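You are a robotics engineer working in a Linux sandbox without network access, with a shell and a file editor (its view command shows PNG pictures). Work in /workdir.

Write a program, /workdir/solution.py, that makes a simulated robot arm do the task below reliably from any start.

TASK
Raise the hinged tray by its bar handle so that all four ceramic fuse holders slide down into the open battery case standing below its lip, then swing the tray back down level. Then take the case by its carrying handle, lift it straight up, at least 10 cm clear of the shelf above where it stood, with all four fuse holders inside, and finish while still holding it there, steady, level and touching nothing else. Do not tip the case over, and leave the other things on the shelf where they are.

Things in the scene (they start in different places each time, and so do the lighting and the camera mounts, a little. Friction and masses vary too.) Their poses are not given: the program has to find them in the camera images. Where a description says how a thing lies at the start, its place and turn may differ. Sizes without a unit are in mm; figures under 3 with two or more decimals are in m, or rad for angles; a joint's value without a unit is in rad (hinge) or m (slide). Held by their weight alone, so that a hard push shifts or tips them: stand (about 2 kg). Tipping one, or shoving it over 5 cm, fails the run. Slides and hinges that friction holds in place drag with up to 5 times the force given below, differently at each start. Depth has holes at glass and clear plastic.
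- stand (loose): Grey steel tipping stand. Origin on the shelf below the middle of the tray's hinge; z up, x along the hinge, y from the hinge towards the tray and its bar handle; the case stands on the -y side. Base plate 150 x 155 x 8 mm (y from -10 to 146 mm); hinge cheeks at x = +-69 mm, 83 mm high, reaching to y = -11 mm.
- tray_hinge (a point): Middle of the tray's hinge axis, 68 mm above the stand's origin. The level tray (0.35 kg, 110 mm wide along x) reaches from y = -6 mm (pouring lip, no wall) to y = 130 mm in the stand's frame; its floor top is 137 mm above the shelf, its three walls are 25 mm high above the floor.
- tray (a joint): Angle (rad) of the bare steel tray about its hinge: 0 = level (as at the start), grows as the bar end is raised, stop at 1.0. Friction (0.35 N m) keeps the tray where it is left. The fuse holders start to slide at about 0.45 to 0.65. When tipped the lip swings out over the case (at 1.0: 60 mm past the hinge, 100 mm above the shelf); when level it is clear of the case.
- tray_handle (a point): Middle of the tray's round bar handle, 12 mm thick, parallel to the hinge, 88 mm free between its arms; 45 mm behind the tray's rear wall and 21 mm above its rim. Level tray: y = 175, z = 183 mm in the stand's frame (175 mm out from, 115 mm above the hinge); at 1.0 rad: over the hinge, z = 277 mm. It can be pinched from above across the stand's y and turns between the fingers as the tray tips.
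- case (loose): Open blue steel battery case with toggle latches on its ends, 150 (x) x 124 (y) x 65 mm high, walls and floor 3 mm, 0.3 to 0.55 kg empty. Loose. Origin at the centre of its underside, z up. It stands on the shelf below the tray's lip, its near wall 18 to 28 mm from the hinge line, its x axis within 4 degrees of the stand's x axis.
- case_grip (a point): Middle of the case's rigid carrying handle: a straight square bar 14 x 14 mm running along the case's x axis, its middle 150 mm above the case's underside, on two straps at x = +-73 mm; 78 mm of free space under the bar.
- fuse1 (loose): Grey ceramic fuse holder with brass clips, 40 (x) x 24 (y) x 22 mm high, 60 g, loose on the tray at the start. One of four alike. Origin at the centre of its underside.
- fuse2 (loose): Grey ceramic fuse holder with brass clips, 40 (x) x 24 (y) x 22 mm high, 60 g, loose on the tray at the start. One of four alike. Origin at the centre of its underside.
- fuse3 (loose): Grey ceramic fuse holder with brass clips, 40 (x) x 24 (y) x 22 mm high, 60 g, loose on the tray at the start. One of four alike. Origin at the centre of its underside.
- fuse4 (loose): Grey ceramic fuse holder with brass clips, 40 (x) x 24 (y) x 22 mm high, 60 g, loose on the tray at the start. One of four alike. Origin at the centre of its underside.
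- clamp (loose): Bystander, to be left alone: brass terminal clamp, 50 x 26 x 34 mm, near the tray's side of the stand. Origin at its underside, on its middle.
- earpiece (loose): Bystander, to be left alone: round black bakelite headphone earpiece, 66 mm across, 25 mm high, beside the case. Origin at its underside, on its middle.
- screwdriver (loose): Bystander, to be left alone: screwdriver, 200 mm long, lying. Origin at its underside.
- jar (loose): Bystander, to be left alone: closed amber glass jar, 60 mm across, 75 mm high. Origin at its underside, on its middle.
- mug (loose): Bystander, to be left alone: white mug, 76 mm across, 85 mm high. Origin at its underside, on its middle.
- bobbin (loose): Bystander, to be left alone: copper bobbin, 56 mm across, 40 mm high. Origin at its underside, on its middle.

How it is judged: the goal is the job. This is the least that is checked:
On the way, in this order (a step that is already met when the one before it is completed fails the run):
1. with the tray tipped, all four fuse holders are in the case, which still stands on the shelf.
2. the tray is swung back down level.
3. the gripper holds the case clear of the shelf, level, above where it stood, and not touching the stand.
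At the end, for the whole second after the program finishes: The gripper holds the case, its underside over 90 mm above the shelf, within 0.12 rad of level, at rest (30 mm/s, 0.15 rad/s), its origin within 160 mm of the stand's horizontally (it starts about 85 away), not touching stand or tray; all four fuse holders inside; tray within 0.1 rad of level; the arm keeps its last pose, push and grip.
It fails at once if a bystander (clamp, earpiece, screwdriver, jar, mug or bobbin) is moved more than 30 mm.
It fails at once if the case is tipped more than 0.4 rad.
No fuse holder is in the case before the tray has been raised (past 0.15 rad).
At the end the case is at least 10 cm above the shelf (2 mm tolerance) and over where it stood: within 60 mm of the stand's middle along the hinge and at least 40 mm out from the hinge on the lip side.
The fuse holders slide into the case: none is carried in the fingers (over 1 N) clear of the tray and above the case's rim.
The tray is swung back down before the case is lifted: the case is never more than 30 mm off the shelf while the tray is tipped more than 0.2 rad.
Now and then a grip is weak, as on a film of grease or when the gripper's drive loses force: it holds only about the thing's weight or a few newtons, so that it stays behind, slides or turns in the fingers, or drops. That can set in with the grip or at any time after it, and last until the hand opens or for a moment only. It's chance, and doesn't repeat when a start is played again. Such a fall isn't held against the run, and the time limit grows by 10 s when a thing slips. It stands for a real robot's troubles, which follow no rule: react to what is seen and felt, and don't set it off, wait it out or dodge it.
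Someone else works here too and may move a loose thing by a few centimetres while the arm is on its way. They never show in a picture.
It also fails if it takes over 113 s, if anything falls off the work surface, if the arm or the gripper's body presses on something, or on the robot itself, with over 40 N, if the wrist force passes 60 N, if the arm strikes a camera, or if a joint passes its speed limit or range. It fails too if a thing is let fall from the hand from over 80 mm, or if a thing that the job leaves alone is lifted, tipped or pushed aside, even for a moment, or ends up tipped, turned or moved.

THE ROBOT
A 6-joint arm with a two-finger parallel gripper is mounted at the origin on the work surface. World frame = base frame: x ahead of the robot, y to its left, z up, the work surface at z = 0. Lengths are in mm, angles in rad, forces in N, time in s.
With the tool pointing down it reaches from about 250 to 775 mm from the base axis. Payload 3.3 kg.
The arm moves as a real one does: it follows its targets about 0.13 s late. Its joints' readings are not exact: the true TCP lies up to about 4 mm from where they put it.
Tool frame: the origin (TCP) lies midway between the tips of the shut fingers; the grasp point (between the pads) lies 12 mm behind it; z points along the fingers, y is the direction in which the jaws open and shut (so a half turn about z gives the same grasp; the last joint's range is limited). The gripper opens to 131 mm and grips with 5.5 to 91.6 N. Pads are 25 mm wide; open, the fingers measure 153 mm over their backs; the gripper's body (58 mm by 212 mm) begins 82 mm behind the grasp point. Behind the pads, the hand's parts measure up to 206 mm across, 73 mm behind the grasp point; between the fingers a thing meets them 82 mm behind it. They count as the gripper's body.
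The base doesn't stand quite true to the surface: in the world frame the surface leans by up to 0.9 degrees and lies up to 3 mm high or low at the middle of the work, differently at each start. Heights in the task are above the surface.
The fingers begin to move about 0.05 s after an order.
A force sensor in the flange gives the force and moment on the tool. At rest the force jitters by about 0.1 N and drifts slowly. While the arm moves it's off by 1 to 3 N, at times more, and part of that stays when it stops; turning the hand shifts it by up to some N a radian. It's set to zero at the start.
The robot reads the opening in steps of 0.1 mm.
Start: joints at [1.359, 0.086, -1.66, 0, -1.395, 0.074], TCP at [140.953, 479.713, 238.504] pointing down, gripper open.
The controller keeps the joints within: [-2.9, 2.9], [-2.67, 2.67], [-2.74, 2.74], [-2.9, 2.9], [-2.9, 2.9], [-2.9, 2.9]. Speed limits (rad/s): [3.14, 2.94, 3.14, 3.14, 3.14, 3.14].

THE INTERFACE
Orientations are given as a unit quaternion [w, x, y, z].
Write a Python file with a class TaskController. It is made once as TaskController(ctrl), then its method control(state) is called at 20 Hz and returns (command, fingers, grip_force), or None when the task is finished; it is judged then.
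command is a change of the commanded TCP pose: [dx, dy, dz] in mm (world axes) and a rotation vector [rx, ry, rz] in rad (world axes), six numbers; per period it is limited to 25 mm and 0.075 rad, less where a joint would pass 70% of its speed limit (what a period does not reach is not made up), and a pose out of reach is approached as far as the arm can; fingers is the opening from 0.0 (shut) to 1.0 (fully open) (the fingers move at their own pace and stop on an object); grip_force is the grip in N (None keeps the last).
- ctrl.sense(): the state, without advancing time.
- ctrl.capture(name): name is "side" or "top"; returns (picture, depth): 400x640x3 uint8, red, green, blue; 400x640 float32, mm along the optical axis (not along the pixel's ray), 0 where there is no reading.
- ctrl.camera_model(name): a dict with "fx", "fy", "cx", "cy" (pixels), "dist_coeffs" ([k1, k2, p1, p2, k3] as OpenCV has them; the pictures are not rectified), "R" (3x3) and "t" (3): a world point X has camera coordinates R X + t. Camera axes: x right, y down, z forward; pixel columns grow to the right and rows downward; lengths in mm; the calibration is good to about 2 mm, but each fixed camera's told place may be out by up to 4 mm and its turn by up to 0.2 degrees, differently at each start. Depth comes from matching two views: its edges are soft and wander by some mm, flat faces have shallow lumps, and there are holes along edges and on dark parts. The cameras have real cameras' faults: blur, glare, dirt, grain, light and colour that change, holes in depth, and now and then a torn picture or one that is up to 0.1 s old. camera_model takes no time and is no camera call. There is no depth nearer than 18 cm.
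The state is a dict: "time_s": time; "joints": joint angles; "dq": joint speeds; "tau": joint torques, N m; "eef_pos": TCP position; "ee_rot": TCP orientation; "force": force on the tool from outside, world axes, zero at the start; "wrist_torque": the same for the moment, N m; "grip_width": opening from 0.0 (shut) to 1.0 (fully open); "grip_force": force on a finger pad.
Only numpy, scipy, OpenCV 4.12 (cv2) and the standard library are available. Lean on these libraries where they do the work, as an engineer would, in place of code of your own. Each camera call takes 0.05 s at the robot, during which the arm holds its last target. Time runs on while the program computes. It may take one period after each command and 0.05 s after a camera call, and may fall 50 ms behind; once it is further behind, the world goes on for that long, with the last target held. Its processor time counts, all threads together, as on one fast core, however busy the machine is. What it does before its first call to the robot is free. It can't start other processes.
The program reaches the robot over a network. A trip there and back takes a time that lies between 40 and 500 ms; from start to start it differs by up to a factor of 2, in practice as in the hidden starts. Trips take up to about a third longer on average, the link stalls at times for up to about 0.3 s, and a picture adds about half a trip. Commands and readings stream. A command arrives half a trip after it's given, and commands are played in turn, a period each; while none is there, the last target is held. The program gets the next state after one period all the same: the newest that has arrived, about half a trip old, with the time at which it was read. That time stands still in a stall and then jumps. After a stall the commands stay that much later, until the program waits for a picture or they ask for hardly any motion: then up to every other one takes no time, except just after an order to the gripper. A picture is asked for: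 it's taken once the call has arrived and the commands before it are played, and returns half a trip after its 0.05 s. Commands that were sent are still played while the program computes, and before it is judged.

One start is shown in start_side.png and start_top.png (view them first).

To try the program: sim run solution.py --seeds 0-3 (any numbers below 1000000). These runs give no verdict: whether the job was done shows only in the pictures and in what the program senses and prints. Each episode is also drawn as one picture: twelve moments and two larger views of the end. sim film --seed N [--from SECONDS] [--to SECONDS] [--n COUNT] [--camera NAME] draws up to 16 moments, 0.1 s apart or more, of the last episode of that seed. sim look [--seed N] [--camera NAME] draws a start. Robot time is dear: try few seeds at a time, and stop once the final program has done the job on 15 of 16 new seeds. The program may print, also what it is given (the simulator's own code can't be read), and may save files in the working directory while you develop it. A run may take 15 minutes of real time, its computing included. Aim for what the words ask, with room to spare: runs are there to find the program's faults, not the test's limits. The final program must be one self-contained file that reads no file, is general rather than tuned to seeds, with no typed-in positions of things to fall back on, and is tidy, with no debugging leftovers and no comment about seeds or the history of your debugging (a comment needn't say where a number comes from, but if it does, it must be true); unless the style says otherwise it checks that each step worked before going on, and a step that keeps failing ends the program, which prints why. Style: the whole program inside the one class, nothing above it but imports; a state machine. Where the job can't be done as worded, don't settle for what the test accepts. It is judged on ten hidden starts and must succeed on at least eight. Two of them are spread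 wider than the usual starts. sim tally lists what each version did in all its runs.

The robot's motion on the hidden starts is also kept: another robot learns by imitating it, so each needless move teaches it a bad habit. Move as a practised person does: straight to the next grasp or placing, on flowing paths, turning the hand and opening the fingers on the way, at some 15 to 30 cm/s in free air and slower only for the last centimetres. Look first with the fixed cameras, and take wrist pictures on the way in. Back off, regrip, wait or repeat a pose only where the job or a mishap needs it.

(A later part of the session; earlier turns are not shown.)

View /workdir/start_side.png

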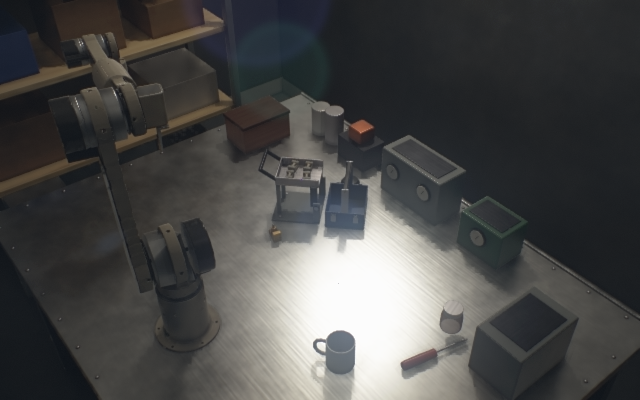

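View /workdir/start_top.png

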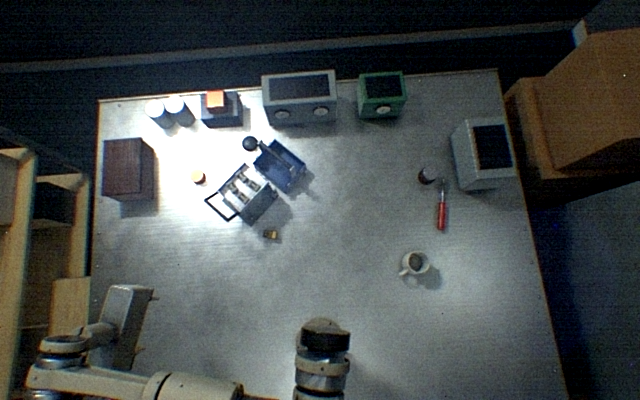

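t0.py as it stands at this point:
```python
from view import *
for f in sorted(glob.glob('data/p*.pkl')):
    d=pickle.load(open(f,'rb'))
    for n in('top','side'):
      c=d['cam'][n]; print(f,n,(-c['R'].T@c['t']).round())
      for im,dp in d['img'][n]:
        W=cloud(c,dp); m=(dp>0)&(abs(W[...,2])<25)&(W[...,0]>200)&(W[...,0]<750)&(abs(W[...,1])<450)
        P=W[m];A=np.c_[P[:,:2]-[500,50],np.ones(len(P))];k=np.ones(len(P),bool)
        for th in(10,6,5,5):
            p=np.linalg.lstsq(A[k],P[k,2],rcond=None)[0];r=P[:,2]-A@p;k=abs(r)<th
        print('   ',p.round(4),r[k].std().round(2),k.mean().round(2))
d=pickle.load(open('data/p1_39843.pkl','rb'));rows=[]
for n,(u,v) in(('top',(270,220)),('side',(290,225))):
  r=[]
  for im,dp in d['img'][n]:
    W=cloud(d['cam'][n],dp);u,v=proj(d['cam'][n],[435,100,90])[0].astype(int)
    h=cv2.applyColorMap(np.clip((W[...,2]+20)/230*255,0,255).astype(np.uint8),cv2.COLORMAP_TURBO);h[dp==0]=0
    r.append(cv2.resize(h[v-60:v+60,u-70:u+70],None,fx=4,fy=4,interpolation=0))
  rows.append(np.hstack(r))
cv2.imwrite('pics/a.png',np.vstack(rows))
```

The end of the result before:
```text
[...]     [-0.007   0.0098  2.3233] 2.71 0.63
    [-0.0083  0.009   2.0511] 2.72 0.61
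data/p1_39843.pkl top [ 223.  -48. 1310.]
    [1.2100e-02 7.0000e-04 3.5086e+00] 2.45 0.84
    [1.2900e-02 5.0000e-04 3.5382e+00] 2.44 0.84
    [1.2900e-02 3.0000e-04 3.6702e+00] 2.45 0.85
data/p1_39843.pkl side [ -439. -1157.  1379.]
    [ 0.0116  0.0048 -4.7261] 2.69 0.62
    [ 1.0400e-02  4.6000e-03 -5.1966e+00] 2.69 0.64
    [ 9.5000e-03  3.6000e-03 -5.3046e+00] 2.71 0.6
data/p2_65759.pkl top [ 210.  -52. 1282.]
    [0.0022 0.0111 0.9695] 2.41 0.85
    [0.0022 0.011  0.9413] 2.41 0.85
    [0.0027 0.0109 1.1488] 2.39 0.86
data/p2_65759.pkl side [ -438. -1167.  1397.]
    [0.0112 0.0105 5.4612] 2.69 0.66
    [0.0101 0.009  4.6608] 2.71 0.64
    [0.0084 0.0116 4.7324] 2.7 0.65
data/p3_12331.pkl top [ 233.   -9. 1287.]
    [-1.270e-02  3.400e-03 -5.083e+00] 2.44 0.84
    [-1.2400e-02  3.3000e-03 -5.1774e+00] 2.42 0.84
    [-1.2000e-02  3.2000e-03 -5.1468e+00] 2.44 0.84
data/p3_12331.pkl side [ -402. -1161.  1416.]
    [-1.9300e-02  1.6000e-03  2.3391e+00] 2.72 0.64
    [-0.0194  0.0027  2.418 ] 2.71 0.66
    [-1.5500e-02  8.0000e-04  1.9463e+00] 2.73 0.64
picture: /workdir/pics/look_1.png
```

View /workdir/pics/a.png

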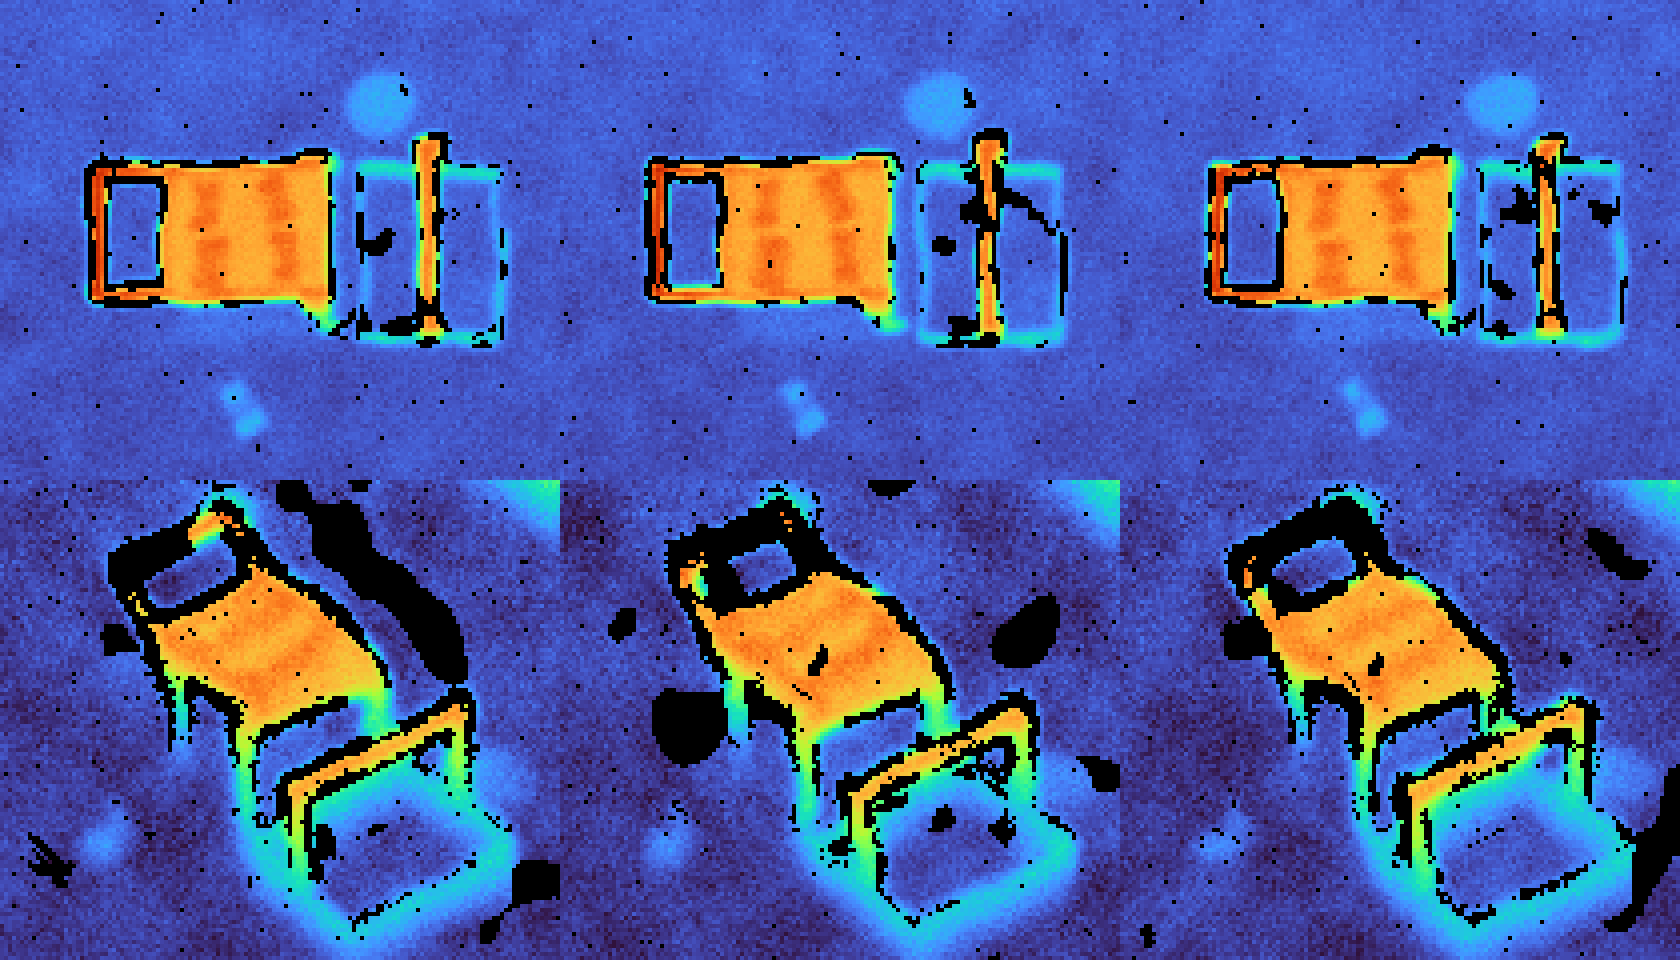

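```bash
cd /workdir; cat > perc.py <<'E'
import cv2
import numpy as np
from scipy.spatial.transform import Rotation


class TaskController:
    HINGE = np.array([0.0, 0.0, 68.0])
    # Boxes (x0, x1, y0, y1, z0, z1) in each thing's own frame, the tray level.
    BOXES = {
        "stand": [(-55, 55, -6, 130, 134, 137), (-55, -52, -6, 130, 137, 162),
                  (52, 55, -6, 130, 137, 162), (-55, 55, 127, 130, 137, 162),
                  (-54, 54, 170, 180, 178, 188), (-75, 75, -10, 146, 0, 8)],
        "case": [(-75, 75, -62, -59, 0, 65), (-75, 75, 59, 62, 0, 65),
                 (-75, -72, -62, 62, 0, 65), (72, 75, -62, 62, 0, 65),
                 (-75, 75, -7, 7, 143, 157),
                 (-75, -71, -12, 12, 65, 157), (71, 75, -12, 12, 65, 157)],
    }
    EDGES = {
        "stand": [((-55, -6, 162), (-55, 130, 162)), ((55, -6, 162), (55, 130, 162)),
                  ((-55, -6, 134), (-55, 130, 134)), ((55, -6, 134), (55, 130, 134)),
                  ((-55, 130, 162), (55, 130, 162)), ((-55, 130, 134), (55, 130, 134)),
                  ((-55, -6, 137), (55, -6, 137))],
        "case": [((-75, -62, 65), (75, -62, 65)), ((-75, 62, 65), (75, 62, 65)),
                 ((-75, -62, 65), (-75, 62, 65)), ((75, -62, 65), (75, 62, 65)),
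                 ((-75, -62, 0), (75, -62, 0)), ((-75, 62, 0), (75, 62, 0)),
                 ((-75, -62, 0), (-75, 62, 0)), ((75, -62, 0), (75, 62, 0))],
    }
    SLICES = {
        "stand": [(150, 24, [(-78, 78, -30, 130, -1), (-63, 63, -14, 130, 0), (-53, 53, -4, 128, 1),
                             (-36, 36, 139, 160, -2)]),
                  (180, 16, [(-70, 70, 186, 200, -1), (-52, 52, 168, 182, 2)])],
        "case": [(150, 22, [(-100, 100, -40, 40, -0.5), (-84, 84, -15, 15, 0), (-76, 76, -7, 7, 3)]),
                 (50, 28, [(-100, 100, -87, 66, -0.5), (-84, 84, -71, 71, 0), (-77, 77, -64, 64, 1),
                           (-68, 68, -55, 55, 0)])],
    }

    def __init__(self, ctrl):
        self.ctrl = ctrl
        self.cameras = {name: self.make_camera(name) for name in ("top", "side")}

    def make_camera(self, name):
        model = self.ctrl.camera_model(name)
        K = np.array([[model["fx"], 0, model["cx"]], [0, model["fy"], model["cy"]], [0, 0, 1.0]])
        dist = np.asarray(model["dist_coeffs"], float)
        pixels = np.dstack(np.meshgrid(np.arange(640.0), np.arange(400.0)))
        flat = cv2.undistortPoints(pixels.reshape(-1, 1, 2), K, dist).reshape(400, 640, 2)
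        R, t = np.asarray(model["R"], float), np.asarray(model["t"], float)
        rays = np.dstack([flat, np.ones((400, 640))]) @ R
        return {"K": K, "dist": dist, "R": R, "eye": -R.T @ t, "rays": rays.astype(np.float32)}

    def fit_shelf(self, cam, depth):
        points = (cam["rays"][::2, ::2] * depth[::2, ::2, None] + cam["eye"])[depth[::2, ::2] > 0]
        reach = np.hypot(points[:, 0], points[:, 1])
        points = points[(abs(points[:, 2]) < 30) & (reach > 200) & (reach < 780) & (points[:, 0] > 100)]
        A = np.c_[points[:, :2], np.ones(len(points))]
        keep = np.ones(len(points), bool)
        for band in (14, 9, 7, 7):
            plane = np.linalg.lstsq(A[keep], points[keep, 2], rcond=None)[0]
            keep = abs(points[:, 2] - A @ plane) < band
        cam["plane"] = plane
        tilt = self.lean(plane)
        cam["R"], cam["eye"] = cam["R"] @ tilt, (cam["eye"] - [0, 0, plane[2]]) @ tilt
        cam["rays"] = cam["rays"] @ tilt.astype(np.float32)

    @staticmethod
    def lean(plane):
        return Rotation.from_rotvec([plane[1], -plane[0], 0]).as_matrix()

    def look(self, name):
        picture, depth = self.ctrl.capture(name)
        cam = self.cameras[name]
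        if "plane" not in cam:
            self.fit_shelf(cam, depth)
        height = np.where(depth > 0, cam["rays"][..., 2] * depth + cam["eye"][2], np.nan)
        return {"name": name, "cam": cam, "tone": np.sqrt(picture.astype(np.float32) + 8),
                "height": height.astype(np.float32), "picture": picture}

    @staticmethod
    def project(cam, points):
        local = (points - cam["eye"]) @ cam["R"].T
        flat = local[..., :2] / local[..., 2:]
        r2 = (flat ** 2).sum(-1, keepdims=True)
        k1, k2, _, _, k3 = cam["dist"]
        return flat * (1 + r2 * (k1 + r2 * (k2 + r2 * k3))) * np.diag(cam["K"])[:2] + cam["K"][:2, 2]

    @staticmethod
    def sample(image, pixels, mode=cv2.INTER_NEAREST):
        return cv2.remap(image, pixels.astype(np.float32), None, mode, borderValue=np.nan)

    @staticmethod
    def turn(yaw):
        c, s = np.cos(yaw), np.sin(yaw)
        return np.array([[c, -s, 0], [s, c, 0], [0, 0, 1.0]])

    def place(self, pose, points):
        return np.asarray(points, float) @ self.turn(pose[2]).T + [pose[0], pose[1], 0]

    def unplace(self, pose, points):
        return (np.asarray(points, float) - [pose[0], pose[1], 0]) @ self.turn(pose[2])

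    def match_depth(self, views, slices, centre, span, yaws, cell):
        rects = np.array([r[:4] for _, _, rs in slices for r in rs])
        low, high = rects[:, ::2].min(0), rects[:, 1::2].max(0)
        middle = np.append((low + high) / 2, 0)
        half, more = int(np.hypot(*(high - low)) / 2 / cell) + 1, int(span / cell)
        axis = np.arange(-half - more, half + more + 1) * float(cell)
        grid = np.dstack(np.meshgrid(axis, axis))
        anchor = self.place(centre, middle)[:2]
        maps = []
        for z, band, _ in slices:
            points = np.dstack([grid + anchor, np.full(grid.shape[:2], z)])
            seen = [self.sample(v["height"], self.project(v["cam"], points)) - z for v in views]
            maps.append(np.mean([1.0 * (abs(d) < band) - (d < -band - 8) for d in seen], 0).astype(np.float32))
        window = grid[more:-more, more:-more]
        x, y = np.moveaxis(window + middle[:2], -1, 0)
        masks = []
        for _, _, rs in slices:
            mask = np.zeros(x.shape, np.float32)
            for x0, x1, y0, y1, weight in rs:
                cover = np.clip(np.min([x - x0, x1 - x, y - y0, y1 - y], 0) / cell + 0.5, 0, 1)
                mask += (weight - mask) * cover
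            masks.append(mask)
        total = sum(abs(m).sum() for m in masks)
        best = (-np.inf, None)
        for yaw in yaws:
            spin = cv2.getRotationMatrix2D((half, half), -np.degrees(yaw), 1)
            score = sum(cv2.matchTemplate(e, cv2.warpAffine(m, spin, m.shape), cv2.TM_CCORR)
                        for e, m in zip(maps, masks))
            _, peak, _, where = cv2.minMaxLoc(score)
            if peak / total > best[0]:
                spot = anchor + (np.array(where) - more) * cell - (self.turn(yaw) @ middle)[:2]
                best = (peak / total, np.append(spot, yaw))
        return best

    def edge_pieces(self, thing, eye):
        lines = list(self.EDGES[thing])
        if thing == "stand":
            sight = np.array([175, 183]) - eye[1:]
            dy, dz = 6 * np.array([-sight[1], sight[0]]) / np.hypot(*sight)
            lines += [((-44, 175 + s * dy, 183 + s * dz), (44, 175 + s * dy, 183 + s * dz)) for s in (-1, 1)]
        else:
            side = np.sign(eye[1])
            lines += [((-68, -7 * side, 157), (68, -7 * side, 157)), ((-68, 7 * side, 143), (68, 7 * side, 143))]
        pieces = []
        for a, b in np.array(lines, float):
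            count = round(np.linalg.norm(b - a) / 22)
            share = (np.arange(count * 6) + 0.5) / (count * 6)
            pieces.append((a + share[:, None] * (b - a)).reshape(count, 6, 3))
        return np.concatenate(pieces)

    def hidden(self, points, eye, poses):
        blocked = np.zeros(len(points), bool)
        for thing, pose in poses.items():
            start, end = self.unplace(pose, points), self.unplace(pose, eye)
            boxes = np.array(self.BOXES[thing], float).reshape(-1, 3, 2) + [0.5, -0.5]
            ray = end - start + 1e-6
            cuts = (boxes[None] - start[:, None, :, None]) / ray[:, None, :, None]
            enter, leave = cuts.min(3).max(2), cuts.max(3).min(2)
            blocked |= ((enter < leave) & (enter > 0.003)).any(1)
        return blocked

    def match_edges(self, view, thing, poses, span=7.0, twist=0.06):
        cam, pose = view["cam"], poses[thing]
        pieces = self.place(pose, self.edge_pieces(thing, self.unplace(pose, cam["eye"])))
        middles = pieces.mean(1)
        pixels = self.project(cam, pieces)
        covered = (self.sample(view["height"], pixels) > 215).any(1)
        shown = ~covered & ~self.hidden(middles, cam["eye"], poses)
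        middles, pixels = middles[shown], pixels[shown]
        along = pixels[:, -1] - pixels[:, 0]
        normal = along[:, ::-1] * [1, -1] / np.linalg.norm(along, axis=1, keepdims=True)
        offsets = np.arange(-32, 33) * 0.25
        comb = pixels[:, :, None] + offsets[:, None] * normal[:, None, None]
        tone = self.sample(view["tone"], comb.reshape(-1, len(offsets), 2), cv2.INTER_CUBIC)
        tone = np.nan_to_num(tone.reshape(len(pixels), 6, -1, 3).mean(1))
        contrast = np.linalg.norm(tone[:, 4:] - tone[:, :-4], axis=2)
        contrast /= contrast.max(1, keepdims=True) + 0.5
        pivot = middles.mean(0)
        moves = [np.array([1.0, 0, 0]), np.array([0, 1.0, 0]), np.cross([0, 0, 0.01], middles - pivot)]
        base = self.project(cam, middles)
        gain = np.array([((self.project(cam, middles + m) - base) * normal).sum(1) for m in moves])
        shifts = np.linspace(-span, span, 19)
        trials = np.stack(np.meshgrid(shifts, shifts, np.linspace(-twist, twist, 17) * 100), -1).reshape(-1, 3)
        index = np.clip(np.rint(trials @ gain * 4).astype(int) + 30, 0, 60)
        score = contrast[np.arange(len(contrast)), index].mean(1)
        weight = np.exp((score - score.max()) / 0.008)
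        dx, dy, dyaw = weight @ trials / weight.sum() * [1, 1, 0.01]
        spot = pivot + self.turn(dyaw) @ ([pose[0], pose[1], 0] - pivot) + [dx, dy, 0]
        view.setdefault('dbg',[]).append(pixels.reshape(-1,2))
        return score.max(), np.array([spot[0], spot[1], pose[2] + dyaw])
E
cat > t1.py <<'E'
from perc import *
import pickle,glob,time
np.set_printoptions(precision=3,suppress=True,linewidth=200)
class C:
    def __init__(s,d): s.d=d;s.i=0
    def camera_model(s,n): return s.d['cam'][n]
    def capture(s,n): return s.d['img'][n][s.i]
tiles=[]
for f in sorted(glob.glob('data/p*.pkl')):
    c=C(pickle.load(open(f,'rb')));T=TaskController(c);print(f)
    for i in range(3):
        c.i=i;V=[T.look('top'),T.look('side')]
        t=time.process_time()
        sl=T.SLICES['stand']+[(150,22,[(-75,75,-125,-45,-.5),(-70,70,-97,-73,2)])]
        s,p=T.match_depth(V[:1],sl,np.array([450,0,0.]),480,np.arange(-np.pi,np.pi,.13),7)
        if i==0:print(' glob',s,p,time.process_time()-t)
        for v in V:
            t=time.process_time()
            s1,ps=T.match_depth([v],T.SLICES['stand'],p,45,p[2]+np.arange(-.21,.22,.035),3)
            s2,pc=T.match_depth([v],T.SLICES['case'],np.r_[T.place(ps,[0,-85,0])[:2],ps[2]],45,ps[2]+np.arange(-.21,.22,.035),3)
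            P={'stand':ps,'case':pc};o=''
            for k in P:
                e,P[k]=T.match_edges(v,k,P); v['dbg'].pop();e,P[k]=T.match_edges(v,k,P,3,.025);o+=' %.2f %s'%(e,P[k])
            print(' ',v['name'].ljust(4),'%.2f %.2f'%(s1,s2),P['stand']-ps,P['case']-pc,'|',o,T.unplace(P['stand'],[*P['case'][:2],0])[:2].round(1),round(time.process_time()-t,3))
            if i==0:
                u,w=T.project(v['cam'],T.place(ps,[0,10,90])).astype(int)
                im=cv2.resize((v['tone'][w-65:w+65,u-65:u+65,::-1]*15.5).astype(np.uint8),None,fx=6,fy=6,interpolation=cv2.INTER_CUBIC)
                for q in np.vstack(v['dbg']): cv2.circle(im,tuple(((q-[u-65,w-65]+.5)*6).astype(int)),1,(0,0,255),-1)
                tiles.append(im)
for k in(0,1): cv2.imwrite('pics/o%d.png'%k,np.vstack([np.hstack(tiles[4*k:4*k+2]),np.hstack(tiles[4*k+2:4*k+4])]))
E
OMP_NUM_THREADS=1 python3 t1.py
```

View /workdir/pics/o0.png

View /workdir/pics/o1.png

```text
data/p0_40504.pkl
 glob 0.71783817 [451.669 -50.633  -0.542] 0.11640114499999998
  top  0.88 0.61 [ 0.274 -3.779  0.005] [ 0.72   0.502 -0.005] |  0.52 [446.956 -51.169  -0.606] 0.49 [ 404.365 -119.324   -0.582] [  3.8 -80.3] 0.09
  side 0.70 0.63 [6.126 3.005 0.001] [ 0.702 -4.988 -0.007] |  0.35 [452.807 -38.385  -0.611] 0.47 [ 398.11  -121.665   -0.549] [  3.  -99.6] 0.094
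  top  0.88 0.65 [ 0.244 -3.822  0.005] [ 0.801  0.593 -0.006] |  0.52 [446.925 -51.212  -0.606] 0.49 [ 404.446 -119.233   -0.583] [  3.9 -80.1] 0.089
  side 0.70 0.58 [ 1.387 -6.773  0.005] [-2.062 -5.357 -0.012] |  0.52 [442.068 -54.163  -0.607] 0.46 [ 398.345 -122.035   -0.553] [  2.8 -80.7] 0.093
  top  0.86 0.62 [ 2.73  -2.567  0.041] [-0.204 -0.098 -0.006] |  0.53 [447.006 -51.206  -0.605] 0.49 [ 404.404 -119.258   -0.583] [  3.7 -80.2] 0.087
  side 0.67 0.63 [8.602 1.31  0.036] [-0.435  0.177 -0.038] |  0.35 [452.878 -38.329  -0.611] 0.46 [ 397.693 -121.695   -0.545] [  2.6 -99.9] 0.091
data/p1_39843.pkl
 glob 0.68386674 [435.19   63.009  -0.022] 0.10749128399999996
  top  0.88 0.60 [ 0.025 -1.925  0.02 ] [-1.052 -0.772  0.013] |  0.54 [441.164  64.163   0.068] 0.52 [435.479 -22.576   0.026] [-11.6 -86.1] 0.089
  side 0.65 0.63 [ 0.413 -1.888  0.039] [6.163 0.876 0.059] |  0.51 [441.578  67.109   0.052] 0.59 [439.748 -18.121   0.038] [ -6.3 -85. ] 0.091
  top  0.89 0.61 [2.862 1.12  0.048] [-0.895 -0.651  0.012] |  0.54 [441.027  64.116   0.061] 0.53 [435.41  -22.647   0.026] [-10.9 -86.3] 0.092
  side 0.61 0.64 [ 0.081 -1.868  0.07 ] [6.689 0.406 0.024] |  0.51 [441.271  67.141   0.048] 0.61 [439.764 -18.565   0.038] [ -5.6 -85.5] 0.092
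  top  0.87 0.61 [-0.062  1.082  0.02 ] [-0.782 -0.809 -0.024] |  0.54 [441.076  64.17    0.069] 0.53 [435.47  -22.621   0.025] [-11.5 -86.2] 0.092
  side 0.61 0.65 [-2.599 -7.869  0.037] [6.464 0.402 0.025] |  0.51 [441.566  67.127   0.051] 0.61 [439.769 -18.594   0.039] [ -6.1 -85.5] 0.093
data/p2_65759.pkl
 glob 0.6890908 [594.057 -41.78    0.108] 0.10956549099999968
  top  0.83 0.70 [-0.361 -1.808  0.032] [2.942 0.481 0.005] |  0.45 [593.697 -43.588   0.14 ] 0.50 [ 609.475 -122.775    0.079] [  4.6 -80.6] 0.091
  side 0.67 0.57 [ 2.342 -5.57   0.042] [8.049 4.26  0.04 ] |  0.44 [599.437 -44.62    0.116] 0.46 [ 611.657 -122.545    0.079] [  3.2 -78.8] 0.091
  top  0.85 0.70 [-0.872  0.566  0.028] [-0.449 -3.322 -0.005] |  0.45 [593.185 -41.214   0.136] 0.49 [ 609.083 -123.577    0.069] [  4.5 -83.8] 0.093
  side 0.69 0.55 [ 5.253 -8.083  0.067] [8.469 7.052 0.021] |  0.43 [596.404 -44.361   0.07 ] 0.46 [ 608.07  -123.273    0.13 ] [  6.1 -79.5] 0.09
  top  0.82 0.68 [-4.295 -2.23   0.029] [2.728 0.144 0.008] |  0.45 [592.763 -41.01    0.137] 0.50 [ 609.261 -123.112    0.081] [  5.1 -83.6] 0.093
  side 0.61 0.53 [ 0.107 -8.472 -0.005] [8.192 3.13  0.019] |  0.40 [603.165 -41.252   0.103] 0.46 [ 608.446 -123.151    0.128] [ -3.2 -82. ] 0.092
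data/p3_12331.pkl
 glob 0.71648556 [461.057 168.22    0.108] 0.11155178500000007
  top  0.88 0.68 [ 3.266 -1.146 -0.002] [ 2.488  0.158 -0.001] |  0.60 [467.275 170.448   0.141] 0.54 [475.644  84.624   0.142] [ -3.8 -86.1] 0.094
  side 0.58 0.61 [ 3.487 -4.537  0.04 ] [ 8.959  4.232 -0.012] |  0.55 [461.544 157.683   0.148] 0.51 [469.659  72.871   0.167] [ -4.5 -85.1] 0.094
  top  0.89 0.69 [ 3.217 -1.105 -0.001] [2.458 0.121 0.001] |  0.59 [467.225 170.488   0.142] 0.54 [475.615  84.587   0.145] [ -3.9 -86.2] 0.094
  side 0.64 0.67 [-2.253 -9.567  0.008] [8.592 0.463 0.022] |  0.53 [461.755 159.027   0.151] 0.51 [469.748  72.929   0.165] [ -5.1 -86.3] 0.096
  top  0.89 0.69 [ 3.257 -1.117 -0.   ] [2.485 0.118 0.001] |  0.59 [467.265 170.477   0.143] 0.55 [475.641  84.585   0.144] [ -4.  -86.2] 0.111
  side 0.62 0.66 [-2.081 -9.419  0.013] [6.646 3.586 0.015] |  0.52 [458.976 158.801   0.121] 0.44 [464.622  72.269   0.158] [ -4.9 -86.6] 0.103
```

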